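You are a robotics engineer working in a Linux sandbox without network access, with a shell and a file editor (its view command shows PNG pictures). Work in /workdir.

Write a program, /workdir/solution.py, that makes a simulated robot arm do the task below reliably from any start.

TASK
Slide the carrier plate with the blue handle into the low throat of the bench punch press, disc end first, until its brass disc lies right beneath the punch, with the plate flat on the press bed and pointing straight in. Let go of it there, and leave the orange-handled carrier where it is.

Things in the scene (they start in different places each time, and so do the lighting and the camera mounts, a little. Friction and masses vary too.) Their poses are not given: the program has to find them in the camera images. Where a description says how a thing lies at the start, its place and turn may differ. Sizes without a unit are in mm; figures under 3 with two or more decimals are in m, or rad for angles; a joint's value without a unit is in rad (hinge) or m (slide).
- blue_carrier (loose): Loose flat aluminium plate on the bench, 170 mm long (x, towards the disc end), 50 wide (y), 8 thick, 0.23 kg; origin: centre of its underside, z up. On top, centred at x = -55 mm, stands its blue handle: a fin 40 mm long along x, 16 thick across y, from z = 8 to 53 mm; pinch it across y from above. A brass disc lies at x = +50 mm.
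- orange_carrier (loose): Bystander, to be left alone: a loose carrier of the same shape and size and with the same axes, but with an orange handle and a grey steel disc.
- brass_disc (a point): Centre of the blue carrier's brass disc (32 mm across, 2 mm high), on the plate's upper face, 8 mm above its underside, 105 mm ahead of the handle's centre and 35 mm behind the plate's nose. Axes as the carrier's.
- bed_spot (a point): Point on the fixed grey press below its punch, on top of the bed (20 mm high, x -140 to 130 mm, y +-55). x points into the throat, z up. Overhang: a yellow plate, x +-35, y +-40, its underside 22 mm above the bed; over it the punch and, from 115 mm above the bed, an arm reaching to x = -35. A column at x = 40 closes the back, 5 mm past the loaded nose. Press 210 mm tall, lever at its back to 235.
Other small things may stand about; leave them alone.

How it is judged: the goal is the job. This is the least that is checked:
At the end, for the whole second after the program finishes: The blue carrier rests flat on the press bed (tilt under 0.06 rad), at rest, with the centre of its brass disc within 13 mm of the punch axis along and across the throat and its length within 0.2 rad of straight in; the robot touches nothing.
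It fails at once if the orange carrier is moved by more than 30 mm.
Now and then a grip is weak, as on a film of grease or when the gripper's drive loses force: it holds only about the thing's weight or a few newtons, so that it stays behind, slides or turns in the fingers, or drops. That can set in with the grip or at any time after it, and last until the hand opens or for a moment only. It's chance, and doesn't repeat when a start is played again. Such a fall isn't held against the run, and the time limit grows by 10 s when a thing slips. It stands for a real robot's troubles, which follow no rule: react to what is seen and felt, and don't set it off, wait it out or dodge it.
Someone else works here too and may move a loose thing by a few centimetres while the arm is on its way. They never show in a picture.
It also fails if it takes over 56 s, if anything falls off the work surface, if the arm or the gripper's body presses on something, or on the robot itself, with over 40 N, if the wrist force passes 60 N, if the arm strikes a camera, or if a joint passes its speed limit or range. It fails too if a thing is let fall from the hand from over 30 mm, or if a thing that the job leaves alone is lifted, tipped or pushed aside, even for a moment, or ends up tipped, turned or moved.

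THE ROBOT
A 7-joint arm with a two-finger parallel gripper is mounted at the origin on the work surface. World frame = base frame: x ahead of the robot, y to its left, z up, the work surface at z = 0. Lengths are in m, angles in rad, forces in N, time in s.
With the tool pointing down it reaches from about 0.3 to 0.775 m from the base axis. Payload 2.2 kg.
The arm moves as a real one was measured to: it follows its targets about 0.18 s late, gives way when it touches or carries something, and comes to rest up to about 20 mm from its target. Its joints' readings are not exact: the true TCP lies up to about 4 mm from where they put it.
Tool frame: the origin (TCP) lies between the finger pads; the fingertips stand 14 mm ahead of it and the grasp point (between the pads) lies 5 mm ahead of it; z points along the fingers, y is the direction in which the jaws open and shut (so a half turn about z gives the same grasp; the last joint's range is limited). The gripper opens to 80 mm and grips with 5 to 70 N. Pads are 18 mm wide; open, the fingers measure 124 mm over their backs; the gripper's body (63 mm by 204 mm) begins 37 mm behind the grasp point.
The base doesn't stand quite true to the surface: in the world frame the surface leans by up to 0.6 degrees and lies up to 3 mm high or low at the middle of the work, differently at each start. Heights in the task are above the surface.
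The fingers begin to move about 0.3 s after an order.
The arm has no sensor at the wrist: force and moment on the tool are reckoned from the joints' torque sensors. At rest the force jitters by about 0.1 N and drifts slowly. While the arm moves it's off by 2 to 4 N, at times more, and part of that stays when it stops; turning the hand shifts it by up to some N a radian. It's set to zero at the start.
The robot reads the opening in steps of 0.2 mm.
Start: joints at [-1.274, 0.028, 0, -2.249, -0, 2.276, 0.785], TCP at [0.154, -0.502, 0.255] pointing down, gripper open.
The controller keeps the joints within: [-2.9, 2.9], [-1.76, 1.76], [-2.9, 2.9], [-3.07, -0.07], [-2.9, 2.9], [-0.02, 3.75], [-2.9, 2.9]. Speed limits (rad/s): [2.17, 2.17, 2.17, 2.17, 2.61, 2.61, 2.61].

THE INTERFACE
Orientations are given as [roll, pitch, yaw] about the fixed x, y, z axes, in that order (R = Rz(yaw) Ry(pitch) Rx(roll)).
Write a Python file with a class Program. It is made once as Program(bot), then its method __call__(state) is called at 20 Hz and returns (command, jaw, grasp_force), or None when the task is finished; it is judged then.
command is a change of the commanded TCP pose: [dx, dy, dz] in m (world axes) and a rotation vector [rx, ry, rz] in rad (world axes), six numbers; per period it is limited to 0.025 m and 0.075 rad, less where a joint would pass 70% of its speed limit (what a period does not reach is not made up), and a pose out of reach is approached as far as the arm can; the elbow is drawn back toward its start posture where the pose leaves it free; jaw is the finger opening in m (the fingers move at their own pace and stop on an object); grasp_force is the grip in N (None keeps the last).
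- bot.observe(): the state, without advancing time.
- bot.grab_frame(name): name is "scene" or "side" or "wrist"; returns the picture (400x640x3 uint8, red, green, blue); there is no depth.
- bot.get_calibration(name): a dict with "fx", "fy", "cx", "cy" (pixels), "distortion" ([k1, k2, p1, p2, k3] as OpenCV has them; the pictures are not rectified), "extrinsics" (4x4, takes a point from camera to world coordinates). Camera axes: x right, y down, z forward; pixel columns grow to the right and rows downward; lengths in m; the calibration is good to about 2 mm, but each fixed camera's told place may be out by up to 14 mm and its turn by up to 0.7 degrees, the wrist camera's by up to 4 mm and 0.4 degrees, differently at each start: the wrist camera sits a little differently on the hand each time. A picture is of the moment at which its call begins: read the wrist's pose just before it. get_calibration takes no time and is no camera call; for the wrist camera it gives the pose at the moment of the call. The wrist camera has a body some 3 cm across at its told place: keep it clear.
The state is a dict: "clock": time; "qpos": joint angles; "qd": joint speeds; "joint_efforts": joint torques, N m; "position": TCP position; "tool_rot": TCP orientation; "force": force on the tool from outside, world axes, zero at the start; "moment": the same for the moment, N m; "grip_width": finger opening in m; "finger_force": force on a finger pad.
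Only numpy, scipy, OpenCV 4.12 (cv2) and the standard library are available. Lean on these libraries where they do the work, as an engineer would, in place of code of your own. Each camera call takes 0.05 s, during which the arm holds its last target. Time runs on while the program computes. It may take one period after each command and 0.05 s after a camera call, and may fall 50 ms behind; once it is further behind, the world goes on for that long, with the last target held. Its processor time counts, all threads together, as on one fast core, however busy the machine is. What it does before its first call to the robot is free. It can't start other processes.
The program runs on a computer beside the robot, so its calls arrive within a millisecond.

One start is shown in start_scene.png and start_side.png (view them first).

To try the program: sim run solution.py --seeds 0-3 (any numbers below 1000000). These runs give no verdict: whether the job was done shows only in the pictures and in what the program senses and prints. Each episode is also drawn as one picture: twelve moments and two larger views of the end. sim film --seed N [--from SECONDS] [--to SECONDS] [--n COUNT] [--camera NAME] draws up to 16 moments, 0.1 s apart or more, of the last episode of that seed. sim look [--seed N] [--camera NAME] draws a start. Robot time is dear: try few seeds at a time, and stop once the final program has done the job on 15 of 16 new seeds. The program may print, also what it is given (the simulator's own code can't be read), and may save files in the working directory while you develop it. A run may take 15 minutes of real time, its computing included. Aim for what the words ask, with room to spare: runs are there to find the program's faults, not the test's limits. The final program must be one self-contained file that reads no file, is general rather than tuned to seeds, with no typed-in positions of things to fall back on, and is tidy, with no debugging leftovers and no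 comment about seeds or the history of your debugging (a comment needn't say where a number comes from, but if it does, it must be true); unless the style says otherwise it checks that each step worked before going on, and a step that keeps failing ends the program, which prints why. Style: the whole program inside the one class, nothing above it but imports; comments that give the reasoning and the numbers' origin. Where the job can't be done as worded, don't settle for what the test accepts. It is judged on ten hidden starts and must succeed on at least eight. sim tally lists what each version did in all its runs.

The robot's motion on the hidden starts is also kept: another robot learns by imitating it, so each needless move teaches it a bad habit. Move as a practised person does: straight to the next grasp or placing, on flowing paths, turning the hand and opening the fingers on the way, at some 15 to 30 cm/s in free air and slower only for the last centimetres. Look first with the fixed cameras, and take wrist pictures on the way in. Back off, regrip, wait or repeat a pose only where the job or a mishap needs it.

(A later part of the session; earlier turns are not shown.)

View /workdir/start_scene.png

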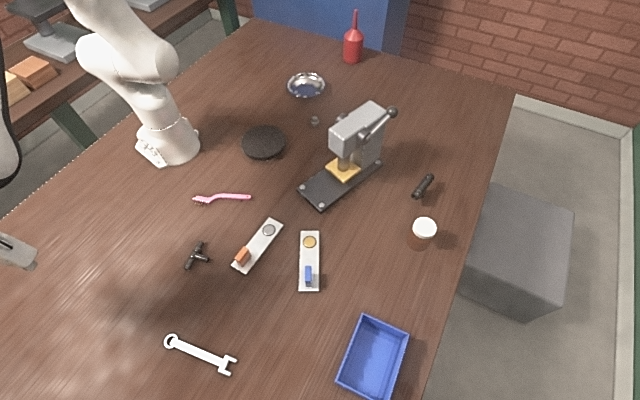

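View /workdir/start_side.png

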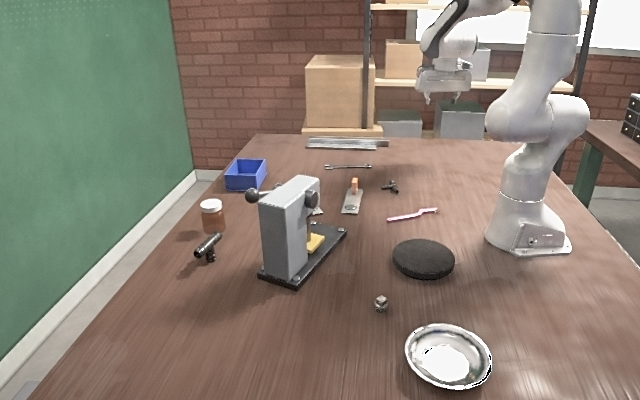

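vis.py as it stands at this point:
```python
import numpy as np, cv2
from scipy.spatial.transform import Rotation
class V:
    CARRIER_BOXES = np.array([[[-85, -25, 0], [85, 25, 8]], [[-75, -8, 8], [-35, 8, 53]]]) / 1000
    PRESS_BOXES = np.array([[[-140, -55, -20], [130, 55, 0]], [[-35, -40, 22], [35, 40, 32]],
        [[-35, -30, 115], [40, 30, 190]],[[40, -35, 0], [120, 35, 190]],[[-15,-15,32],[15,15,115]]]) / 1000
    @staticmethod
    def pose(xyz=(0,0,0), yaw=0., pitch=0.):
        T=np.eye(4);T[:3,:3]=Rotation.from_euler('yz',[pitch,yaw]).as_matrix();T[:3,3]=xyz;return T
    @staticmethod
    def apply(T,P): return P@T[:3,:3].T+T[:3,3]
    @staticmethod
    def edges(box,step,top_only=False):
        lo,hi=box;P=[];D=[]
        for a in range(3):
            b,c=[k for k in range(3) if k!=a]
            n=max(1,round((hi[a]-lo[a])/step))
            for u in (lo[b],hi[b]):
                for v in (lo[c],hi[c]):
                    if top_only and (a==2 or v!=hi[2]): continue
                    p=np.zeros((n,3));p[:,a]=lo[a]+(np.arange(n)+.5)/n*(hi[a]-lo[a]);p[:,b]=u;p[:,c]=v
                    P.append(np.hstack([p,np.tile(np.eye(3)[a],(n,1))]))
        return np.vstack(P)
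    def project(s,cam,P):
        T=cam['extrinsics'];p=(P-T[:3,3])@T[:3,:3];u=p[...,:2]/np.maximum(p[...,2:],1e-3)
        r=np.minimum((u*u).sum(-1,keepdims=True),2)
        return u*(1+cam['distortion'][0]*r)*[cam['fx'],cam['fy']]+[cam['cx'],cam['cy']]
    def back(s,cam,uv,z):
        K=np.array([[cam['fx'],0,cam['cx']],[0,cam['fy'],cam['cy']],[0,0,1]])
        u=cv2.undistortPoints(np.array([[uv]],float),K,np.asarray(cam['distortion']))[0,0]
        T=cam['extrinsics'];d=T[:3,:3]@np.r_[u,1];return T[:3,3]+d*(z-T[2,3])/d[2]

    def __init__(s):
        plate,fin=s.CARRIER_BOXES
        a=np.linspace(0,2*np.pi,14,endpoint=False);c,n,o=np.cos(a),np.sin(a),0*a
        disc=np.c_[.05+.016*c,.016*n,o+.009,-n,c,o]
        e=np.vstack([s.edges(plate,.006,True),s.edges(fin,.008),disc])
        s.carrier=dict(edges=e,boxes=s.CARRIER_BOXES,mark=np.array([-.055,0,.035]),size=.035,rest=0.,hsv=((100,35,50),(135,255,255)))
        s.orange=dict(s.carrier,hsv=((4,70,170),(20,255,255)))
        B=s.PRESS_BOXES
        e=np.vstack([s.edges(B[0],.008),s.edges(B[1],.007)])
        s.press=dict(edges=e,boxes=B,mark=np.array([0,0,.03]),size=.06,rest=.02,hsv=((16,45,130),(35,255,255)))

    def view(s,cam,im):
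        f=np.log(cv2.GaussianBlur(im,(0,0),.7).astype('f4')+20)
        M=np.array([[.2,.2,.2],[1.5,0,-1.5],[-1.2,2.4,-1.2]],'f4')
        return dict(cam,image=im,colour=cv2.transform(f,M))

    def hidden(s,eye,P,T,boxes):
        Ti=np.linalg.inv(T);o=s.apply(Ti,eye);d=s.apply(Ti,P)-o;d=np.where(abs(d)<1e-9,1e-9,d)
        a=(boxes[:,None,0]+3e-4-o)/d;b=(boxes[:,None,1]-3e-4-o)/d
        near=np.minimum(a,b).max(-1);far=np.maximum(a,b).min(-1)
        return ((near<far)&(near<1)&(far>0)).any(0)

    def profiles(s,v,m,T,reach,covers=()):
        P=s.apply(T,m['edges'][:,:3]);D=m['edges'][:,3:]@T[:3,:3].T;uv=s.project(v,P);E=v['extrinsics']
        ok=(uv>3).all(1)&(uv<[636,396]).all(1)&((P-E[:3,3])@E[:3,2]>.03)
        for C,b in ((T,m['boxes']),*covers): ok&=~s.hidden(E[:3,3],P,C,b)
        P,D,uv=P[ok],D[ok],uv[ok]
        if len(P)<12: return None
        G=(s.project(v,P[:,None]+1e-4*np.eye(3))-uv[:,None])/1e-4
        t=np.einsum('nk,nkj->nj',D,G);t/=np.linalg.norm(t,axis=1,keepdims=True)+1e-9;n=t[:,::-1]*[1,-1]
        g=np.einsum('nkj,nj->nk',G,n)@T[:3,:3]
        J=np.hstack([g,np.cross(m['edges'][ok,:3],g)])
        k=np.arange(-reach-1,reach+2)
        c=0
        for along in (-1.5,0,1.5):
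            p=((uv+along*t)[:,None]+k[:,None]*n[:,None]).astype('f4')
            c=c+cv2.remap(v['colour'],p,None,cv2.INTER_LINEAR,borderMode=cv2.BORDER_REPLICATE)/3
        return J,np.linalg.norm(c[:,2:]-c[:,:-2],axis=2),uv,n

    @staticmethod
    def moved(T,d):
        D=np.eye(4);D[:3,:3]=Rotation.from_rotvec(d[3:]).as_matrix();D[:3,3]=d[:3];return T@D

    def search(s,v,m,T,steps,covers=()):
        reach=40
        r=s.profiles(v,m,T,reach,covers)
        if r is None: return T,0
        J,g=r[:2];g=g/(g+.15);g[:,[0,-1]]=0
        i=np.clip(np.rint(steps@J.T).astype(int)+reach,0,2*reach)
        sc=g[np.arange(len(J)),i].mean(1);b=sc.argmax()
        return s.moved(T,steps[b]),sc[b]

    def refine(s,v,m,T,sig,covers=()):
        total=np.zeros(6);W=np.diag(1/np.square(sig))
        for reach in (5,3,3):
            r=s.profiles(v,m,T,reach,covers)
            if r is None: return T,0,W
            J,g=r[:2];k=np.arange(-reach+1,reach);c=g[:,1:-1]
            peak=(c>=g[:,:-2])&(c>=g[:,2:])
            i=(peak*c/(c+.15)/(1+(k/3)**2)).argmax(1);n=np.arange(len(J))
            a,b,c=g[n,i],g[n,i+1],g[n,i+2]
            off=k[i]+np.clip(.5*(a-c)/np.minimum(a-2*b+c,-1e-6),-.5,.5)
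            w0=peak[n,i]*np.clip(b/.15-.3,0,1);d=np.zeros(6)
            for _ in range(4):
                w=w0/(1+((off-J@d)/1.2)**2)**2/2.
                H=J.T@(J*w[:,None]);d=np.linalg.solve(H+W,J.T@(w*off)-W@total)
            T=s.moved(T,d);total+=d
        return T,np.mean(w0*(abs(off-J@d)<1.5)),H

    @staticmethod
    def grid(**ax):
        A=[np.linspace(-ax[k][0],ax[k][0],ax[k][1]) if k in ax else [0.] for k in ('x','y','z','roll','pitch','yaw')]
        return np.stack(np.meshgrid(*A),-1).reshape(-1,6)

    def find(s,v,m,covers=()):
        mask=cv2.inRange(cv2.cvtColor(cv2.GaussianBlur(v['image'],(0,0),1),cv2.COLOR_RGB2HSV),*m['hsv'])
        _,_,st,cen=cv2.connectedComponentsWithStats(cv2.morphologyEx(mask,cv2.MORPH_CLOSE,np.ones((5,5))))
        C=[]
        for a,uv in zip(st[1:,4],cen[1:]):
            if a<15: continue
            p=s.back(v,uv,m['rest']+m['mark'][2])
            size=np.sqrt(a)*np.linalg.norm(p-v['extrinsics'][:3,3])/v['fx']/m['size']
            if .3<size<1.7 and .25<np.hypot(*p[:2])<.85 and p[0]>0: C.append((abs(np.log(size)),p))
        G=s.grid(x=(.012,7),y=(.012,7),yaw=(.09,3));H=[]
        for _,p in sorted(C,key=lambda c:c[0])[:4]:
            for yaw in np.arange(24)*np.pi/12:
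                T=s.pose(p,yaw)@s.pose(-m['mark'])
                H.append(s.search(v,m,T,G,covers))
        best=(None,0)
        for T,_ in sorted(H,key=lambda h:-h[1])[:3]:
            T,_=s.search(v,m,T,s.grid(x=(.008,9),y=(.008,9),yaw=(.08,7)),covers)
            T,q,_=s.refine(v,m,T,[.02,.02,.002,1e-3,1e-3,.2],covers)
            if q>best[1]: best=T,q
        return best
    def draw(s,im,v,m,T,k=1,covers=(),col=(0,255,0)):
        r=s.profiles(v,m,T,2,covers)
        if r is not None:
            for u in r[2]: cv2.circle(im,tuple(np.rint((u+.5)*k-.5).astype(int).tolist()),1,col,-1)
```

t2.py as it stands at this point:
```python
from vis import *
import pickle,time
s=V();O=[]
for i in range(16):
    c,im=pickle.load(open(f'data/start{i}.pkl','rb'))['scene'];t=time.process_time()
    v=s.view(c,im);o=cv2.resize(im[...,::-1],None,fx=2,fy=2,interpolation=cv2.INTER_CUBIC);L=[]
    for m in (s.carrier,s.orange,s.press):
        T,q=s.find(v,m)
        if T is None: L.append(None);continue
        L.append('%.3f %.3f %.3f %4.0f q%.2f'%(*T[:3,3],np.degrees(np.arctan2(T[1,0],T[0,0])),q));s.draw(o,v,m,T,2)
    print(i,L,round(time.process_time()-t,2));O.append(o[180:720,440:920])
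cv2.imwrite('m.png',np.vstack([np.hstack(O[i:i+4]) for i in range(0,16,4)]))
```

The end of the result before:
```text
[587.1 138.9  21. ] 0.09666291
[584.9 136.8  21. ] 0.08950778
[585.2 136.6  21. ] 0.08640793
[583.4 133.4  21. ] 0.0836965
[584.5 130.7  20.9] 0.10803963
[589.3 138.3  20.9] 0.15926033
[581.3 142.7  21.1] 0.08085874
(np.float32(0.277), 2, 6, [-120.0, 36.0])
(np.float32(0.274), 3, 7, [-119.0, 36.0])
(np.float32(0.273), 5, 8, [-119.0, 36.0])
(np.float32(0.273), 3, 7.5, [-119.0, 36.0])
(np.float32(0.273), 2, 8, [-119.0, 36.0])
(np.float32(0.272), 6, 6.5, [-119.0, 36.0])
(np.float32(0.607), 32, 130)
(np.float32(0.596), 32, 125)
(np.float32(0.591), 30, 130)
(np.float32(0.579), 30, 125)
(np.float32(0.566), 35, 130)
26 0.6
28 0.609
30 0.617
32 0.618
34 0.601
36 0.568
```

```bash
cd /workdir; sed -i 's/e\[:,1\]>.03/e[:,1]<-.03/; s/,.042+r/,-.042+r/; s/\[-125,42\]/[-125,-42]/' t6.py; python3 t6.py | head -13
```

```text
[582.3 138.   21. ] 0.938482
[583.4 137.7  21.2] 0.96781623
[583.2 137.7  21.3] 0.94983727
[583.2 137.7  21.3] 0.9632899
[583.4 138.   21.3] 0.95064133
[584.  139.   21.3] 0.9908189
[584.  138.9  21.2] 0.9972401
(np.float32(0.667), 5, 8, [-127.0, -43.0])
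(np.float32(0.65), 4, 8, [-125.0, -43.0])
(np.float32(0.647), 6, 8, [-128.0, -43.0])
(np.float32(0.635), 3, 8, [-124.0, -43.0])
(np.float32(0.613), 2, 8, [-122.0, -44.0])
(np.float32(0.59), 6, 7.5, [-128.0, -43.0])
```

```bash
cd /workdir; cat > solution.py <<'E'
import cv2
import numpy as np
from scipy.spatial.transform import Rotation


class Program:
    """Slides the blue carrier into the throat of the punch press.

    The scene camera finds carrier and press to a centimetre or two. The wrist camera refines the
    carrier on the way in, and later sees the held carrier and the bed's front corner in one
    picture, so that errors of its mount and of the joint readings cancel where it matters. All
    poses come from fitting the things' known edges to a picture.

    The wrist camera stands 73 mm to one side of the fingers, about as high as the press's arm.
    It would strike that arm on the disc's side, so of the two grasps only the one with the camera
    over the carrier's tail is used, even where the last joint must then turn the long way round.

    Frames (4x4, in m): "hand" is at the grasp point, x away from the camera, z up the fingers.
    "carrier" has the task's axes but its origin at the point to be pinched. "press" is the task's
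    bed_spot. A "vector" is a pose as [x, y, z, roll, pitch, yaw], the yaw counting whole turns.
    """

    # The pinch is at the handle's centre and 41 mm up: the pads lie wholly on the 53 mm fin and
    # the gripper's body stays above the other carrier's handle.
    PINCH = np.array([-0.055, 0.0, 0.041])
    CARRIER_BOXES = np.array([[[-85, -25, 0], [85, 25, 8]],             # plate
                              [[-75, -8, 8], [-35, 8, 53]]]) / 1000 - PINCH  # handle
    DISC = np.array([0.050, 0.0, 0.008]) - PINCH
    # Sizes that the task leaves out were measured or estimated in camera pictures.
    PRESS_BOXES = np.array([[[-140, -55, -20], [130, 55, 0]],           # bed
                            [[-35, -40, 22], [35, 40, 32]],             # yellow plate
                            [[-35, -32, 115], [130, 32, 190]],          # arm
                            [[40, -35, 0], [130, 35, 190]],             # column
                            [[-15, -15, 32], [15, 15, 115]]]) / 1000    # punch
    BOLT = np.array([-0.127, 0.043, 0.005])  # top of a bolt head on the bed, 16 mm across
    BED_HEIGHT = 0.020

    # Places of the pinch point along the throat.
    SEAT_X = -0.105       # disc under the punch
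    MOUTH_X = -0.190      # nose (140 mm ahead of the pinch) 15 mm short of the yellow plate
    CARRY_HEIGHT = 0.072  # of the plate's underside: 19 mm over the other carrier's handle

    OPEN = 0.056          # 20 mm of room on each side of the handle
    GRIP = 60.0           # firm, as the weight hangs some 50 mm ahead of the pinch
    LEAN = 0.2            # leaning back eases the last joint and lets the camera see ahead
    FAST, SLOW = 0.27, 0.12
    ACCELERATION = 0.8
    TURN_LEVER = 0.25     # m per rad when pacing turns: FAST then stays within 0.075 rad a period
    LAG = 0.24            # from an order to the arm's motion, fitted to recorded moves
    PICTURE_PERIOD = 0.24
    CONTACT = 14.0        # N; well above the force reading's 2 to 4 N error in motion
    GOOD_FIT = 0.55       # share of a model's edge points that must lie on edges of the picture
    ATTEMPTS = 6
    TIME_LIMIT = 54.0

    def __init__(self, bot):
        self.bot = bot
        cv2.setNumThreads(1)
        plate, handle = self.CARRIER_BOXES
        bed, yellow, arm = self.PRESS_BOXES[:3]
        # A model has edge points, boxes that hide edges, and a coloured mark that starts a
        # search. The plate's thin sides mirror the bench, so only its top edges are dependable.
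        self.carrier_model = dict(
            edges=np.vstack([self.box_edges(plate, 0.005, top_only=True),
                             self.box_edges(handle, 0.008),
                             self.ring_edges(self.DISC + [0, 0, 0.001], 0.016)]),
            boxes=self.CARRIER_BOXES, height=self.PINCH[2], mark=np.array([0, 0, -0.006]),
            mark_size=0.035, mark_hsv=((100, 35, 30), (135, 255, 255)))
        # The bed is nearly symmetric; from afar it is the arm that tells front from back.
        self.press_model = dict(
            edges=np.vstack([self.box_edges(bed, 0.010), self.box_edges(yellow, 0.008),
                             self.box_edges(arm, 0.008, top_only=True)]),
            boxes=self.PRESS_BOXES, height=self.BED_HEIGHT, mark=np.array([0, 0, 0.03]),
            mark_size=0.06, mark_hsv=((16, 45, 130), (35, 255, 255)))
        front = self.box_edges(bed, 0.004)
        self.bed_model = dict(
            edges=np.vstack([front[front[:, 0] < -0.04], self.ring_edges(self.BOLT, 0.008),
                             self.ring_edges(self.BOLT * [1, -1, 1], 0.008)]),
            boxes=self.PRESS_BOXES)
        self.steps = self.job()

    def __call__(self, state):
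        self.state = state
        try:
            if state["clock"] > self.TIME_LIMIT:
                raise RuntimeError("out of time")
            return next(self.steps, None)
        except RuntimeError as reason:
            self.report(f"giving up: {reason}")
            return None

    def report(self, text):
        print(f"{self.state['clock']:5.1f} s  {text}")

    # ---------------------------------------------------------------- the job

    def job(self):
        self.survey()
        self.start_servo()
        for _ in range(self.ATTEMPTS):
            if not (yield from self.grasp()):
                continue
            if not (yield from self.carry()) or not (yield from self.slide_in()):
                yield from self.recover()
            elif (yield from self.release_and_check()):
                return
        raise RuntimeError(f"the carrier is not in place after {self.ATTEMPTS} attempts")

    def survey(self):
        """Finds carrier and press with a fixed camera and notes where the bench is bare."""
        self.carrier = self.press = None
        for name in ("scene", "scene", "side"):
            view = self.picture(name)
            if self.press is None:
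                self.press = self.find(view, self.press_model)
            if self.carrier is None:
                self.carrier = self.find(view, self.carrier_model)
            if self.carrier is not None and self.press is not None:
                break
        else:
            raise RuntimeError("the fixed cameras don't show both the blue carrier and the press")
        self.survey_view, self.carrier_start = view, self.carrier
        self.press_yaw = self.vector(self.press)[5]
        self.bench_z = None
        self.carrier_seen = self.press_seen = -np.inf
        self.fallen = False

    def grasp(self):
        """Comes down on the handle, following it with the wrist camera. True once it is held."""
        began = self.state["clock"]
        self.lean = self.reachable_lean()
        # Of the equal headings, the one nearest the press's saves turning with the load.
        near = self.ref[5] if self.bench_z is not None else self.wound(self.press_yaw, self.press)
        goal = self.hand_goal(self.carrier, near, wind_limit=3.6)
        jaw, closing_since = self.OPEN, None
        self.tare = self.state["force"]
        while True:
            now = self.state["clock"]
            if now - max(began, self.carrier_seen) > 9 or now - began > 15:
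                raise RuntimeError("the wrist camera can't guide the hand to the blue handle")
            if closing_since is None:
                self.watch_lying_carrier()
            goal = self.hand_goal(self.carrier, goal[5])
            off, above = self.offset(goal, self.ref), self.ref[2] - goal[2]

            # A funnel: the fingertips pass the handle's top only when nearly centred on it.
            rise = np.clip(2.5 * (off - 0.003), 0, 0.08 + 0.25 * off)
            if off < 0.012:
                rise = min(rise, max(above, 0))
            unseen = now - self.carrier_seen
            if closing_since is None and unseen > 1.0:
                # Stay high until it is seen, and rise for a wider view if that takes long.
                rise = max(rise, 0.18 if min(unseen, now - began) > 4 or self.fallen else 0.10)
            aim = goal + [0, 0, rise, 0, 0, 0]
            if above < min(rise, 0.035) - 0.012:
                aim = np.r_[self.ref[:2], aim[2], self.ref[3:]]
            if above > 0.04:
                self.tare = self.state["force"]
            elif self.pressing():
                self.report("the hand touched something on its way down")
                self.carrier_seen = -np.inf
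                yield from self.rise(0.06, self.OPEN)
                return False

            # The pads need over half a second to reach the handle, so they start before the end.
            error = self.measured() - goal
            if (closing_since is None and rise < 0.002 and self.state["grip_width"] > 0.04
                    and self.offset(goal, self.measured()) < 0.006 and abs(error[2]) < 0.012):
                jaw, closing_since = 0.0, now
            if closing_since is not None:
                if self.state["finger_force"] > 0.5 * self.GRIP or now - closing_since > 1.3:
                    break
            yield self.steer(aim, jaw, self.FAST, self.SLOW if above < 0.04 else self.FAST)

        if not self.holding():
            self.report("the fingers missed the handle")
            self.carrier_seen = -np.inf
            yield from self.let_go()
            return False
        # The pads have centred and squared the handle, so measure anew how it sits in the hand.
        view = self.picture("wrist")
        expected = view["hand"] @ np.linalg.inv(view["aimed"] @ self.pose(pitch=-self.lean))
        pose, quality = self.fit(view, self.carrier_model, self.carrier, self.covers(view, press=True),
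                                 [0.005, 0.005, 0.002, 0.005, 0.005, 0.05],
                                 self.grid(x=(0.004, 5), y=(0.008, 9), yaw=(0.05, 5)))
        if quality > self.GOOD_FIT:
            self.carrier = pose
        self.in_hand = self.as_grasped = np.linalg.inv(view["hand"]) @ self.carrier
        self.picked_at, self.fallen, self.misses = self.carrier, False, 0
        return True

    def carry(self):
        """Lifts and turns the carrier and lowers its nose onto the bed. False if it slips."""
        began, start_z = self.state["clock"], self.ref[2]
        yaw = self.wound(self.press_yaw, self.press)
        while True:
            now = self.state["clock"]
            self.watch_held_carrier()
            # Until the wrist camera has seen the bed, keep further from the yellow plate.
            mouth = self.MOUTH_X - (0.0 if np.isfinite(self.press_seen) else 0.02)
            goal = self.holding_goal(self.throat_pose(mouth, 0.003), yaw)
            local = self.apply(np.linalg.inv(self.press), self.ref[:3])
            off, above = self.offset(goal, self.ref), self.ref[2] - goal[2]
            lined_up = abs(local[1]) < 0.02 and abs(goal[5] - self.ref[5]) < 0.25
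            if lined_up and local[0] > mouth - 0.012 and above < 0.012:
                return True
            # Once the nose is over the bed, the bed levels a carrier that has turned in the pads.
            if not self.holding() or self.slipped() and not (lined_up and off < 0.03):
                return False
            if now - began > 14:
                raise RuntimeError("the arm doesn't get to the press")

            # Go round the punch axis rather than straight: that keeps nose and gripper clear of
            # the press when the carrier starts beside it.
            radius, bearing = np.hypot(*local[:2]), np.arctan2(local[1], -local[0])
            outward = local[:2] / radius
            step = (-mouth - radius) * outward + radius * bearing * outward[::-1] * [-1, 1]
            aim = goal.copy()
            if off > 0.03:
                aim[:2] = self.ref[:2] + self.press[:2, :2] @ step
            headroom = self.CARRY_HEIGHT - self.BED_HEIGHT
            aim[2] += np.clip(2.5 * (off - 0.008), 0, headroom)
            # Straight up at first, as the other carrier may lie close by.
            if off > 0.03 and self.ref[2] < min(start_z + 0.035, aim[2] - 0.02):
                aim = np.r_[self.ref[:2], aim[2], self.ref[3:]]
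            self.tare = self.state["force"]
            yield self.steer(aim, 0.0, self.FAST, self.FAST if off > 0.03 else self.SLOW)

    def slide_in(self):
        """Slides the plate along the bed until the disc is under the punch."""
        began, still_since = self.state["clock"], None
        while True:
            now = self.state["clock"]
            self.watch_held_carrier()
            if not self.holding():
                return False
            local = self.apply(np.linalg.inv(self.press), self.ref[:3])
            # Skim the bed, which leaves the most room under the yellow plate, and end on it.
            height = np.interp(local[0], [self.MOUTH_X, self.SEAT_X], [0.003, -0.001])
            goal = self.holding_goal(self.throat_pose(self.SEAT_X, height), self.ref[5])
            miss = self.offset(goal, self.measured())
            if miss < 0.003 and abs(self.measured()[2] - goal[2]) < 0.004:
                return True
            if still_since is None and self.offset(goal, self.ref) < 0.002:
                still_since = now
            blocked = (self.tare - self.state["force"]) @ self.press[:3, 0] > self.CONTACT
            if blocked or now - (still_since or now) > 1.2 or now - began > 6:
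                # Near the end it is friction or the column, 5 mm past the seat, that stops it.
                if miss > 0.010:
                    self.report(f"the carrier sticks {miss * 1000:.0f} mm from its seat")
                return miss <= 0.010
            yield self.steer(goal, 0.0, self.SLOW, self.SLOW)

    def release_and_check(self):
        """Lets go, withdraws, and measures the disc's place on the way."""
        self.carrier = self.level(self.hand() @ self.in_hand)
        yield from self.let_go()
        yield from self.rise(0.06, self.OPEN, back=0.02)
        view = self.picture("wrist")
        pose = self.locate_lying(view)
        if pose is None:
            self.report("the carrier isn't where it was let go")
            self.carrier_seen, self.fallen = -np.inf, True
            return False
        self.carrier, self.carrier_seen = pose, self.state["clock"]
        self.locate_press(view)
        relative = np.linalg.inv(self.press) @ self.carrier
        along, across, _ = self.apply(relative, self.DISC) * 1000
        roll, pitch, yaw = self.vector(relative)[3:]
        self.report(f"disc {along:+.1f} mm along and {across:+.1f} mm across from the punch, "
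                    f"turned {yaw:+.3f} rad")
        # About half of what the task allows; the rest is left for the measurement's own error.
        return max(abs(along), abs(across)) < 7 and abs(yaw) < 0.1 and np.hypot(roll, pitch) < 0.05

    def recover(self):
        """After a slip or a jam: sets the carrier down, if it is still held, and opens the hand."""
        local = self.apply(np.linalg.inv(self.press), self.ref[:3])
        if self.holding() and abs(local[1]) < 0.03 and local[0] > self.MOUTH_X + 0.04:
            spot = self.level(self.hand() @ self.in_hand)   # far enough in to lie on the bed
        elif self.holding():
            self.report("setting the carrier down to take a new grip")
            spot = self.bare_spot()
            yield from self.set_down(spot)
        if self.holding():
            self.carrier, self.carrier_seen = spot, self.state["clock"]
        else:
            self.report("the carrier has left the fingers")
            self.carrier = self.level(self.carrier)
            self.carrier[2, 3] = self.bench_z + self.PINCH[2]
            self.carrier_seen, self.fallen = -np.inf, True
        yield from self.let_go()

    def set_down(self, spot):
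        """Lowers the handle to its lying height; a hanging nose lands first and is levelled."""
        began, landed = self.state["clock"], None
        near = self.ref[5]
        if spot is self.picked_at:
            near = self.grasp_yaw
        goal = self.holding_goal(spot, near)
        while self.holding() and self.state["clock"] - began < 8:
            now = self.state["clock"]
            off, above = self.offset(goal, self.ref), self.ref[2] - goal[2]
            droop = 0.14 * np.sin(np.clip(self.slip()[1], 0, 1))
            rise = np.clip(4 * (off - 0.015), 0, self.CARRY_HEIGHT + droop)
            if above > 0.04:
                self.tare = self.state["force"]
            if landed is None and above < 0.002 and off < 0.01:
                landed = now
            if (self.measured()[2] - goal[2] < 0.003 and off < 0.01 or now - (landed or now) > 0.8
                    or above < 0.025 and self.pressing()):
                return
            self.carrier = self.hand() @ self.in_hand
            yield self.steer(goal + [0, 0, rise, 0, 0, 0], 0.0, self.FAST,
                             self.SLOW if above < 0.03 else self.FAST)

    def let_go(self):
        """Opens the hand where it stands, until the pads are clear of the handle."""
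        began, here = self.state["clock"], self.ref.copy()
        while self.state["grip_width"] < 0.026:
            if self.state["clock"] - began > 2:
                raise RuntimeError("the gripper doesn't open")
            yield self.steer(here, self.OPEN, self.SLOW, self.SLOW, correct=False)

    def rise(self, height, jaw, back=0.0):
        goal = self.ref + [-back * np.cos(self.ref[5]), -back * np.sin(self.ref[5]), height, 0, 0, 0]
        began = self.state["clock"]
        while self.measured()[2] < goal[2] - 0.015:
            if self.state["clock"] - began > 3:
                raise RuntimeError("the hand doesn't rise")
            yield self.steer(goal, jaw, self.SLOW, self.FAST)

    # ---------------------------------------------------------------- goals and grip

    def throat_pose(self, x, height):
        """The carrier pointing straight in, its pinch at x and its underside at that height."""
        return self.level(self.press) @ self.pose([x, 0, self.PINCH[2] + height])

    def wound(self, yaw, place, limit=3.9):
        """The same heading, a whole turn off if the last joint can't wind that far.

        With the hand upright that joint stands at 5 pi / 4 + azimuth - yaw. It stops at 2.9; the
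        lean, and the elbow that the controller then swings out, are good for about 1 rad more.
        """
        joint = 1.25 * np.pi + np.arctan2(place[1, 3], place[0, 3]) - yaw
        return yaw + 2 * np.pi * (int(joint > limit) - int(joint < -2.85))

    def hand_goal(self, carrier, near, wind_limit=3.9):
        """The hand's vector for pinching a carrier at that pose."""
        goal = self.vector(carrier @ self.pose(pitch=-self.lean), near)
        goal[5] = self.wound(goal[5], carrier, wind_limit)
        return goal

    def holding_goal(self, carrier, near):
        """The hand's vector that brings the held carrier to that pose.

        A shift in the pads is made up for. A turn is not: the surface takes it out again.
        """
        hand = carrier @ np.linalg.inv(self.as_grasped)
        hand[:3, 3] = self.apply(carrier, np.linalg.inv(self.in_hand)[:3, 3])
        return self.vector(hand, near)

    def reachable_lean(self):
        """LEAN, or less where leaning outward would stretch the arm too far."""
        flat = self.level(self.carrier)
        for lean in np.linspace(self.LEAN, 0, 5):
            # Franka sizes: joint 6 lies 0.21 up the hand and 0.088 inward; the shoulder is
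            # 0.333 high, and the two are at most 0.72 apart.
            wrist = self.apply(flat @ self.pose(pitch=-lean), np.array([0, 0, 0.21]))
            if np.hypot(np.hypot(*wrist[:2]) - 0.088, wrist[2] - 0.333) < 0.695:
                break
        return lean

    def holding(self):
        """The handle is 16 mm thick."""
        return 0.012 < self.state["grip_width"] < 0.022

    def slip(self):
        """How far the pads have moved on the handle, and how far the nose has turned down."""
        change = np.linalg.inv(self.as_grasped) @ self.in_hand
        return np.linalg.norm(change[:3, 3]), self.vector(change)[4]

    def slipped(self):
        """Past 9 mm the pads begin to leave the handle; 0.1 rad lowers the nose by 14 mm."""
        shift, turn = self.slip()
        return self.misses >= 2 or shift > 0.009 or abs(turn) > 0.1

    def pressing(self):
        return np.linalg.norm(self.state["force"] - self.tare) > self.CONTACT

    def bare_spot(self):
        """The nearest pose for the carrier on bare bench, or else where it was picked up."""
        view = self.survey_view
        background = self.colours(cv2.medianBlur(view["image"], 61))
        taken = (np.linalg.norm(view["colour"] - background, axis=2) > 0.3).astype(np.uint8)
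        taken = cv2.morphologyEx(taken, cv2.MORPH_OPEN, np.ones((2, 2)))
        outline = self.project(view, self.apply(self.carrier_start, self.carrier_model["edges"][:, :3]))
        outline = cv2.convexHull(outline.astype(np.int32))
        cv2.fillConvexPoly(taken, outline, 0)
        cv2.polylines(taken, [outline], True, 0, 9)

        here = self.pose([*self.ref[:2], self.bench_z + self.PINCH[2]], self.ref[5])
        back_cost = self.offset(self.vector(self.picked_at, self.grasp_yaw), self.ref)
        shifts = self.grid(x=(0.12, 17), y=(0.12, 17))[:, :3]
        # The plate with 25 mm to spare all round, for the fixed camera's error.
        footprint = self.grid(x=(0.11, 45), y=(0.05, 21))[:, :3] - self.PINCH
        for shift in sorted(shifts, key=np.linalg.norm):
            if np.linalg.norm(shift) > back_cost - 0.02:
                break
            spot = here @ self.pose(shift)
            u, v = self.project(view, self.apply(spot, footprint)).astype(int).T
            if (0.35 < np.hypot(*spot[:2, 3]) < 0.68
                    and np.linalg.norm(spot[:2, 3] - self.press[:2, 3]) > -self.MOUTH_X
                    and not taken[v.clip(0, 399), u.clip(0, 639)].any()):
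                return spot
        return self.picked_at

    # ---------------------------------------------------------------- motion

    def hand(self):
        tool = np.eye(4)
        tool[:3, :3] = Rotation.from_euler("xyz", self.state["tool_rot"]).as_matrix()
        tool[:3, 3] = self.state["position"]
        return tool @ self.pose([0, 0, 0.005], pitch=np.pi)

    def measured(self):
        return self.vector(self.hand(), self.ref[5])

    @staticmethod
    def offset(a, b):
        """Level distance between two vectors, a turn counting as the nose's travel."""
        return np.hypot(np.linalg.norm(a[:2] - b[:2]), 0.14 * (a[5] - b[5]))

    def start_servo(self):
        self.state = self.bot.observe()
        hand = self.hand()
        yaw = 1.25 * np.pi + np.arctan2(hand[1, 3], hand[0, 3]) - self.state["qpos"][6]
        self.ref = self.vector(hand, yaw)
        self.sent = self.ref.copy()
        self.velocity, self.bias = np.zeros(6), np.zeros(6)
        self.history = [(self.state["clock"] - 0.05, *self.ref)]
        self.picture_time = -np.inf

    def steer(self, aim, jaw, speed, climb, correct=True):
        """One period's order: moves the reference smoothly toward aim, and the arm after it."""
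        now = self.state["clock"]
        dt = np.clip(now - self.history[-1][0], 0.05, 0.1)

        # Height is paced on its own; level travel and turning end together.
        scale = np.r_[1, 1, 1, [self.TURN_LEVER] * 3]
        error = (aim - self.ref) * scale
        for axes, top in (([0, 1, 3, 4, 5], speed), ([2], climb)):
            part = np.zeros(6)
            part[axes] = error[axes]
            distance = max(np.linalg.norm(part[:3]), np.linalg.norm(part[3:]), 1e-9)
            pace = min(top, np.sqrt(self.ACCELERATION * distance), distance / 0.12)
            change = part[axes] / distance * pace - self.velocity[axes]
            limit = 1.5 * self.ACCELERATION * dt
            self.velocity[axes] += change * min(1, limit / max(np.linalg.norm(change), 1e-9))
        self.ref = self.ref + self.velocity / scale * dt

        # The arm sags and sticks by a centimetre or so. Integrate its error against where it
        # should be by now, at a gain that is well damped for the lag.
        if correct:
            past = np.array(self.history[-12:])
            due = np.array([np.interp(now - self.LAG, past[:, 0], axis) for axis in past.T[1:]])
            self.bias += 2.5 * dt * (due - self.measured())
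            self.bias = np.clip(self.bias, -0.05 / scale, 0.05 / scale)

        step = self.ref + self.bias - self.sent
        step /= max(1, np.linalg.norm(step[:3]) / 0.024, np.linalg.norm(step[3:]) / 0.072)
        before, after = self.matrix(self.sent), self.matrix(self.sent + step)
        self.sent = self.sent + step
        self.history.append((now, *(self.sent - self.bias)))
        tcp = np.array([0, 0, 0.005])
        move = self.apply(after, tcp) - self.apply(before, tcp)
        turn = Rotation.from_matrix(after[:3, :3] @ before[:3, :3].T).as_rotvec()
        return np.r_[move, turn], jaw, self.GRIP

    # ---------------------------------------------------------------- watching with the wrist

    def picture_due(self):
        return self.state["clock"] - self.picture_time > self.PICTURE_PERIOD

    def covers(self, view, other):
        """What may hide edges from the wrist camera: the fingers and one other thing."""
        y = view["opening"] / 2
        finger = np.array([[[-0.011, y, -0.010], [0.011, y + 0.016, 0.013]],
                           [[-0.014, y, 0.009], [0.014, y + 0.026, 0.050]]])
        return [(view["hand"], np.vstack([finger, np.sort(finger * [1, -1, 1], axis=1)])), other]

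    def watch_lying_carrier(self):
        if not self.picture_due():
            return
        pixel = self.project(self.bot.get_calibration("wrist"), self.carrier[:3, 3])
        if not (0 < pixel[0] < 640 and 0 < pixel[1] < 400):
            return
        view = self.picture("wrist")
        pose = self.locate_lying(view)
        if pose is None:
            # Moved by someone, or fallen: search the whole picture.
            pose = self.find(view, self.carrier_model, self.covers(view, (self.press, self.PRESS_BOXES)))
        if pose is not None:
            self.carrier, self.carrier_seen = pose, self.state["clock"]

    def locate_lying(self, view):
        pose, quality = self.fit(view, self.carrier_model, self.level(self.carrier),
                                 self.covers(view, (self.press, self.PRESS_BOXES)),
                                 [0.02, 0.02, 0.004, 0.003, 0.003, 0.1],
                                 self.grid(x=(0.024, 21), y=(0.024, 21), yaw=(0.05, 5)))
        return self.level(pose) if quality > self.GOOD_FIT else None

    def watch_held_carrier(self):
        """Checks the carrier's seat in the pads and, when near, measures the bed."""
        if not (self.picture_due() or self.misses == 1):
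            return
        view = self.picture("wrist")
        pose, quality = self.fit(view, self.carrier_model, view["hand"] @ self.in_hand,
                                 self.covers(view, (self.press, self.PRESS_BOXES)),
                                 [0.004, 0.0003, 0.004, 0.002, 0.05, 0.002],
                                 self.grid(x=(0.009, 13), z=(0.012, 13), pitch=(0.18, 13)))
        self.misses = 0 if quality > self.GOOD_FIT else self.misses + 1
        if not self.misses:
            self.in_hand = np.linalg.inv(view["hand"]) @ pose
        self.carrier = view["hand"] @ self.in_hand
        self.locate_press(view)

    def locate_press(self, view):
        """Refines the press from the bed's front end, but not from far, grazing views."""
        corner = self.apply(self.press, np.array([-0.14, 0, 0]))
        if np.linalg.norm(view["extrinsics"][:3, 3] - corner) > 0.28:
            return
        # One corner says little about height and heading, so these are held near the bench's
        # measured height and the fixed camera's heading.
        start = self.pose([*self.press[:2, 3], self.bench_z + self.BED_HEIGHT], self.press_yaw)
        pose, quality = self.fit(view, self.bed_model, start,
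                                 self.covers(view, (self.carrier, self.CARRIER_BOXES)),
                                 [0.02, 0.02, 0.002, 0.002, 0.002, 0.01],
                                 self.grid(x=(0.03, 41), y=(0.03, 41)))
        if quality > 0.65:
            self.press, self.press_seen = self.level(pose), self.state["clock"]

    # ---------------------------------------------------------------- edge fitting

    def picture(self, name):
        self.state = self.bot.observe()
        view = dict(self.bot.get_calibration(name), hand=self.hand(), opening=self.state["grip_width"])
        self.picture_time = self.state["clock"]
        view["image"] = self.bot.grab_frame(name)
        view["colour"] = self.colours(view["image"])
        self.state = self.bot.observe()
        return view

    @staticmethod
    def colours(image):
        """Log brightness, weighted low, and two log colour ratios: grain and shadows count little."""
        mix = np.array([[0.2, 0.2, 0.2], [1.5, 0, -1.5], [-1.2, 2.4, -1.2]], np.float32)
        logs = np.log(np.arange(256, dtype=np.float32) + 20)
        return cv2.transform(cv2.LUT(cv2.GaussianBlur(image, (0, 0), 0.7), logs), mix)

    def find(self, view, model, covers=()):
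        """Searches a picture for a lying thing: its mark says where, its edges which way."""
        hsv = cv2.cvtColor(cv2.GaussianBlur(view["image"], (0, 0), 1), cv2.COLOR_RGB2HSV)
        mask = cv2.morphologyEx(cv2.inRange(hsv, *model["mark_hsv"]), cv2.MORPH_CLOSE, np.ones((5, 5)))
        _, _, stats, centres = cv2.connectedComponentsWithStats(mask)
        marks = []
        for area, centre in zip(stats[1:, cv2.CC_STAT_AREA], centres[1:]):
            if area < 15:
                continue
            point = self.back_project(view, centre, model["height"] + model["mark"][2])
            distance = np.linalg.norm(point - view["extrinsics"][:3, 3])
            size = np.sqrt(area) * distance / view["fx"] / model["mark_size"]
            if 0.3 < size < 1.7 and 0.25 < np.hypot(*point[:2]) < 0.85:   # right size, within reach
                marks.append((abs(np.log(size)), point))
        steps = self.grid(x=(0.012, 7), y=(0.012, 7), yaw=(0.09, 3))
        guesses = [self.search(view, model, self.pose(point, yaw) @ self.pose(-model["mark"]), covers, steps)
                   for _, point in sorted(marks, key=lambda mark: mark[0])[:3]
                   for yaw in np.arange(24) * np.pi / 12]
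        steps = self.grid(x=(0.008, 9), y=(0.008, 9), yaw=(0.08, 9))
        fits = [self.fit(view, model, pose, covers, [0.02, 0.02, 0.002, 0.001, 0.001, 0.2], steps)
                for pose, _ in sorted(guesses, key=lambda guess: -guess[1])[:3]]
        pose, quality = max(fits, key=lambda fit: fit[1], default=(None, 0))
        return self.level(pose) if quality > self.GOOD_FIT else None

    def search(self, view, model, pose, covers, steps):
        """Of small steps from pose, the one that puts the model on the strongest edges."""
        reach = 40
        slope, contrast, _ = self.profiles(view, model, pose, covers, reach, 0.0012)
        if len(slope) < 15:
            return pose, 0.0
        strength = contrast / (contrast + 0.15)
        strength[:, [0, -1]] = 0
        index = np.clip(np.rint(steps @ slope.T).astype(int) + reach, 0, 2 * reach)
        scores = strength[np.arange(len(slope)), index].mean(axis=1)
        return self.moved(pose, steps[scores.argmax()]), scores.max()

    def fit(self, view, model, pose, covers, spread, steps):
        """A search, then robust least squares; spread is how far each coordinate may be off.

        The quality is the share of edge points matched, lengthwise or crosswise, whichever is
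        lower: the long edges alone would also match a pose shifted along them.
        """
        pose, _ = self.search(view, model, pose, covers, steps)
        prior, total = np.diag(1 / np.square(spread)), np.zeros(6)
        for reach, unit in ((4, 0.0008), (4, 0.0004), (3, 0.0004)):
            slope, contrast, lengthwise = self.profiles(view, model, pose, covers, reach, unit)
            if min(lengthwise.sum(), (~lengthwise).sum()) < 8:
                return pose, 0.0
            # Each point takes the strongest peak near it, placed between samples by a parabola.
            rows, places, inner = np.arange(len(slope)), np.arange(1 - reach, reach), contrast[:, 1:-1]
            peak = (inner >= contrast[:, :-2]) & (inner >= contrast[:, 2:])
            best = (peak * inner / (inner + 0.15) / (1 + (places / 3) ** 2)).argmax(axis=1)
            a, b, c = (contrast[rows, best + k] for k in range(3))
            gap = places[best] + np.clip(0.5 * (a - c) / np.minimum(a - 2 * b + c, -1e-6), -0.5, 0.5)
            trust, step = peak[rows, best] * np.clip(b / 0.12 - 0.3, 0, 1), np.zeros(6)
            for _ in range(4):
                weight = 0.5 * trust / (1 + ((gap - slope @ step) / 1.2) ** 2) ** 2
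                step = np.linalg.solve(slope.T @ (slope * weight[:, None]) + prior,
                                       slope.T @ (weight * gap) - prior @ total)
            pose, total = self.moved(pose, step), total + step
        matched = trust * (abs(gap - slope @ step) < 1.5)
        return pose, min(matched[lengthwise].mean(), matched[~lengthwise].mean())

    def profiles(self, view, model, pose, covers, reach, unit):
        """Samples the colour contrast across each visible edge point, reach samples either way.

        Samples are unit (m) apart, or a pixel if that is more. Returns by how many samples each
        point shifts per step of the pose, the contrasts, and which points are on lengthwise edges.
        """
        eye, axis = view["extrinsics"][:3, 3], view["extrinsics"][:3, 2]
        points = self.apply(pose, model["edges"][:, :3])
        pixels, depth = self.project(view, points), (points - eye) @ axis
        shown = (pixels > 3).all(axis=1) & (pixels < [636, 396]).all(axis=1) & (depth > 0.03)
        for frame, boxes in [(pose, model["boxes"]), *covers]:
            shown[shown] = ~self.hidden(eye, points[shown], frame, boxes)
        if not shown.any():
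            return np.zeros((0, 6)), np.zeros((0, 2 * reach + 1)), np.zeros(0, bool)
        edges, points, pixels = model["edges"][shown], points[shown], pixels[shown]
        stride = np.maximum(1, unit * view["fx"] / depth[shown])[:, None]

        flow = (self.project(view, points[:, None] + 1e-4 * pose[:3, :3].T) - pixels[:, None]) / 1e-4
        tangent = np.einsum("nk,nkj->nj", edges[:, 3:], flow)
        tangent /= np.linalg.norm(tangent, axis=1, keepdims=True) + 1e-9
        normal = tangent[:, ::-1] * [1, -1]
        slope = np.einsum("nkj,nj->nk", flow, normal) / stride
        across = pixels[:, None] + np.arange(-reach - 1, reach + 2)[:, None] * (normal * stride)[:, None]
        colour = np.mean([cv2.remap(view["colour"], (across + k * tangent[:, None]).astype(np.float32),
                                    None, cv2.INTER_LINEAR, borderMode=cv2.BORDER_REPLICATE)
                          for k in (-1.5, 0, 1.5)], axis=0)
        return (np.hstack([slope, np.cross(edges[:, :3], slope)]),
                np.linalg.norm(colour[:, 2:] - colour[:, :-2], axis=2), edges[:, 3] == 1)

    def hidden(self, eye, points, frame, boxes):
        """Which sight lines pass through a box (shrunk a little, so it doesn't hide its own edges)."""
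        inverse = np.linalg.inv(frame)
        origin = self.apply(inverse, eye)
        ray = self.apply(inverse, points) - origin + 1e-12
        low, high = (boxes[:, None, 0] + 3e-4 - origin) / ray, (boxes[:, None, 1] - 3e-4 - origin) / ray
        enter, leave = np.minimum(low, high).max(axis=2), np.maximum(low, high).min(axis=2)
        return ((enter < leave) & (enter < 1) & (leave > 0)).any(axis=0)

    # ---------------------------------------------------------------- geometry

    @staticmethod
    def box_edges(box, spacing, top_only=False):
        """Points along a box's edges, as rows of position and direction."""
        low, high = box
        rows = []
        for along, a, b in ((0, 1, 2), (1, 0, 2), (2, 0, 1)):
            count = max(1, round((high[along] - low[along]) / spacing))
            for u in (low[a], high[a]):
                for v in (low[b], high[b]):
                    if top_only and (along == 2 or v == low[2]):
                        continue
                    edge = np.zeros((count, 6))
                    edge[:, along] = np.linspace(low[along], high[along], 2 * count + 1)[1::2]
                    edge[:, [a, b, 3 + along]] = u, v, 1
                    rows.append(edge)
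        return np.vstack(rows)

    @staticmethod
    def ring_edges(centre, radius):
        angle = (np.arange(14) + 0.25) * np.pi / 7
        c, s, zero = np.cos(angle), np.sin(angle), np.zeros(14)
        return np.hstack([centre + radius * np.c_[c, s, zero], np.c_[-s, c, zero]])

    @staticmethod
    def grid(**spans):
        """All pose steps over the named coordinates, each given as (half width, count)."""
        axes = [np.linspace(-spans[name][0], *spans[name]) if name in spans else [0.0]
                for name in ("x", "y", "z", "roll", "pitch", "yaw")]
        return np.stack(np.meshgrid(*axes), axis=-1).reshape(-1, 6)

    @staticmethod
    def project(camera, points):
        """World points to pixels. These lenses have radial distortion k1 only."""
        local = (points - camera["extrinsics"][:3, 3]) @ camera["extrinsics"][:3, :3]
        ideal = local[..., :2] / np.maximum(local[..., 2:], 1e-3)
        r2 = np.minimum((ideal ** 2).sum(axis=-1, keepdims=True), 2)
        bent = ideal * (1 + camera["distortion"][0] * r2)
        return bent * [camera["fx"], camera["fy"]] + [camera["cx"], camera["cy"]]

    @staticmethod
    def back_project(camera, pixel, z):
        """Where a pixel's sight line meets the level plane at height z."""
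        lens = np.array([[camera["fx"], 0, camera["cx"]], [0, camera["fy"], camera["cy"]], [0, 0, 1]])
        ideal = cv2.undistortPoints(np.array([[pixel]], float), lens, np.asarray(camera["distortion"]))
        eye, ray = camera["extrinsics"][:3, 3], camera["extrinsics"][:3, :3] @ np.r_[ideal[0, 0], 1]
        return eye + ray * (z - eye[2]) / ray[2]

    @staticmethod
    def apply(frame, points):
        return points @ frame[:3, :3].T + frame[:3, 3]

    @staticmethod
    def matrix(vector):
        frame = np.eye(4)
        frame[:3, :3], frame[:3, 3] = Rotation.from_euler("xyz", vector[3:]).as_matrix(), vector[:3]
        return frame

    @staticmethod
    def vector(frame, near=0.0):
        """The pose as a vector, with its yaw within half a turn of near."""
        roll, pitch, yaw = Rotation.from_matrix(frame[:3, :3]).as_euler("xyz")
        return np.r_[frame[:3, 3], roll, pitch, near + (yaw - near + np.pi) % (2 * np.pi) - np.pi]

    def pose(self, position=(0, 0, 0), yaw=0.0, pitch=0.0):
        return self.matrix(np.r_[position, 0, pitch, yaw])

    def moved(self, frame, step):
        return frame @ self.matrix(step)

    def level(self, frame):
        return self.pose(frame[:3, 3], self.vector(frame)[5])
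E
python3 - <<'E'
import re
p='/workdir/solution.py';s=open(p).read()
s=s.replace('''        expected = view["hand"] @ np.linalg.inv(view["aimed"] @ self.pose(pitch=-self.lean))
        pose, quality = self.fit(view, self.carrier_model, self.carrier, self.covers(view, press=True),
''','''        pose, quality = self.fit(view, self.carrier_model, self.carrier,
                                 self.covers(view, (self.press, self.PRESS_BOXES)),
''')
s=s.replace('''        self.picked_at, self.fallen, self.misses = self.carrier, False, 0
''','''        self.fallen, self.misses = False, 0
        if self.bench_z is None:
            self.bench_z = self.carrier[2, 3] - self.PINCH[2]
            self.press[2, 3] = self.bench_z + self.BED_HEIGHT
            self.picked_at, self.grasp_yaw = self.level(self.carrier), self.ref[5]
''')
open(p,'w').write(s)
E
cat > dev.py <<'E'
import sys,pickle,time,os
sys.path.insert(0,'/workdir')
import numpy as np, importlib, solution
importlib.reload(solution)
class Program(solution.Program):
    def __init__(s,bot):
        super().__init__(bot);s.log=[];s.views=[];s.fits=[]
    def picture(s,name):
        v=super().picture(name);v['t']=s.picture_time;v['k']=len(s.views);s.views.append({k:x for k,x in v.items() if k!='colour'});return v
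    def fit(s,view,model,pose,covers,*a):
        r=super().fit(view,model,pose,covers,*a)
        s.fits.append((view['k'],'bed' if model is s.bed_model else 'car' if model is s.carrier_model else 'press',pose,covers,*r,s.phase()));return r
    def phase(s):
        f=sys._getframe()
        while f:
            if f.f_back and f.f_back.f_code.co_name=='job': return f.f_code.co_name
            f=f.f_back
    def steer(s,aim,jaw,*a,**k):
        r=super().steer(aim,jaw,*a,**k);s.log.append((s.state,s.phase(),aim,s.ref.copy(),s.measured(),s.bias.copy(),jaw));return s.meddle(r)
    def meddle(s,r): return r
    def __call__(s,st):
        r=None
        try: r=super().__call__(st)
        finally:
            if r is None:
                c=s.carrier_start;fn='/workdir/data/r_%d_%d.pkl'%(c[0,3]*1000,abs(c[1,3])*1000);print(fn,'carrier',s.vector(c)[[0,1,5]].round(2),'press',s.vector(s.press)[[0,1,5]].round(2))
                pickle.dump((s.log,s.views,s.fits),open(fn,'wb'))
        return r
E
cat > t7.py <<'E'
import pickle,numpy as np,solution,time
s=solution.Program(None);s.GOOD_FIT=0.01
of=s.fit
def fit(*a):
    r=of(*a);Q.append(round(float(r[1]),2));return r
s.fit=fit
for i in range(16):
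  for cam in ('scene',):
    c,im=pickle.load(open(f'data/start{i}.pkl','rb'))[cam];t=time.process_time();v=dict(c,image=im,colour=s.colours(im));L=[]
    for m in (s.carrier_model,s.press_model):
        Q=[];T=s.find(v,m);L.append((None if T is None else (s.vector(T)[[0,1,5]]*[1000,1000,57.3]).round().tolist(),Q))
    print(i,*L,round(time.process_time()-t,2))
E
python3 t7.py
```

```text
0 ([652.0, -216.0, 169.0], [0.69, 0.71, 0.27]) ([573.0, 146.0, 58.0], [0.79, 0.74, 0.36]) 0.33
1 ([567.0, -170.0, 101.0], [0.79, 0.84, 0.53]) ([476.0, 261.0, 98.0], [0.88, 0.88, 0.59]) 0.42
2 ([584.0, -283.0, 80.0], [0.93, 0.95, 0.38]) ([618.0, 312.0, 61.0], [0.81, 0.8, 0.79]) 0.41
3 ([474.0, -360.0, 67.0], [0.91, 0.91, 0.48]) ([567.0, 148.0, 70.0], [0.87, 0.87, 0.51]) 0.36
4 ([719.0, -281.0, 162.0], [0.84, 0.85, 0.34]) ([580.0, 109.0, 83.0], [0.79, 0.79, 0.55]) 0.41
5 ([587.0, -82.0, 146.0], [0.95, 0.95, 0.53]) ([617.0, 228.0, 62.0], [0.86, 0.48, 0.84]) 0.36
6 ([424.0, -150.0, 21.0], [0.9, 0.9, 0.32]) ([538.0, 287.0, 74.0], [0.79, 0.81, 0.57]) 0.41
7 ([410.0, -45.0, 1.0], [0.65, 0.54, 0.39]) ([611.0, 258.0, 90.0], [0.89, 0.58, 0.89]) 0.27
8 ([558.0, -247.0, 124.0], [0.83, 0.83, 0.33]) ([496.0, 140.0, 91.0], [0.8, 0.48, 0.81]) 0.51
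9 ([621.0, -175.0, -80.0], [0.93, 0.93, 0.24]) ([492.0, 286.0, 67.0], [0.79, 0.82, 0.45]) 0.41
10 ([613.0, -46.0, 144.0], [0.52, 0.62, 0.42]) ([682.0, 257.0, 64.0], [0.89, 0.89, 0.55]) 0.26
11 ([655.0, -115.0, 97.0], [0.68, 0.7, 0.32]) ([543.0, 125.0, 68.0], [0.82, 0.82, 0.42]) 0.34
12 ([500.0, -265.0, 59.0], [1.0, 1.0, 1.0]) ([468.0, 86.0, 59.0], [0.86, 0.46, 0.77]) 0.41
13 ([622.0, -97.0, 140.0], [0.9, 0.9, 0.5]) ([610.0, 153.0, 65.0], [0.6, 0.55, 0.44]) 0.41
14 ([591.0, -36.0, -100.0], [0.9, 0.9, 0.46]) ([542.0, 263.0, 95.0], [0.74, 0.74, 0.59]) 0.4
15 ([355.0, -145.0, 3.0], [0.87, 0.87, 0.3]) ([615.0, 118.0, 59.0], [0.64, 0.82, 0.51]) 0.4
```

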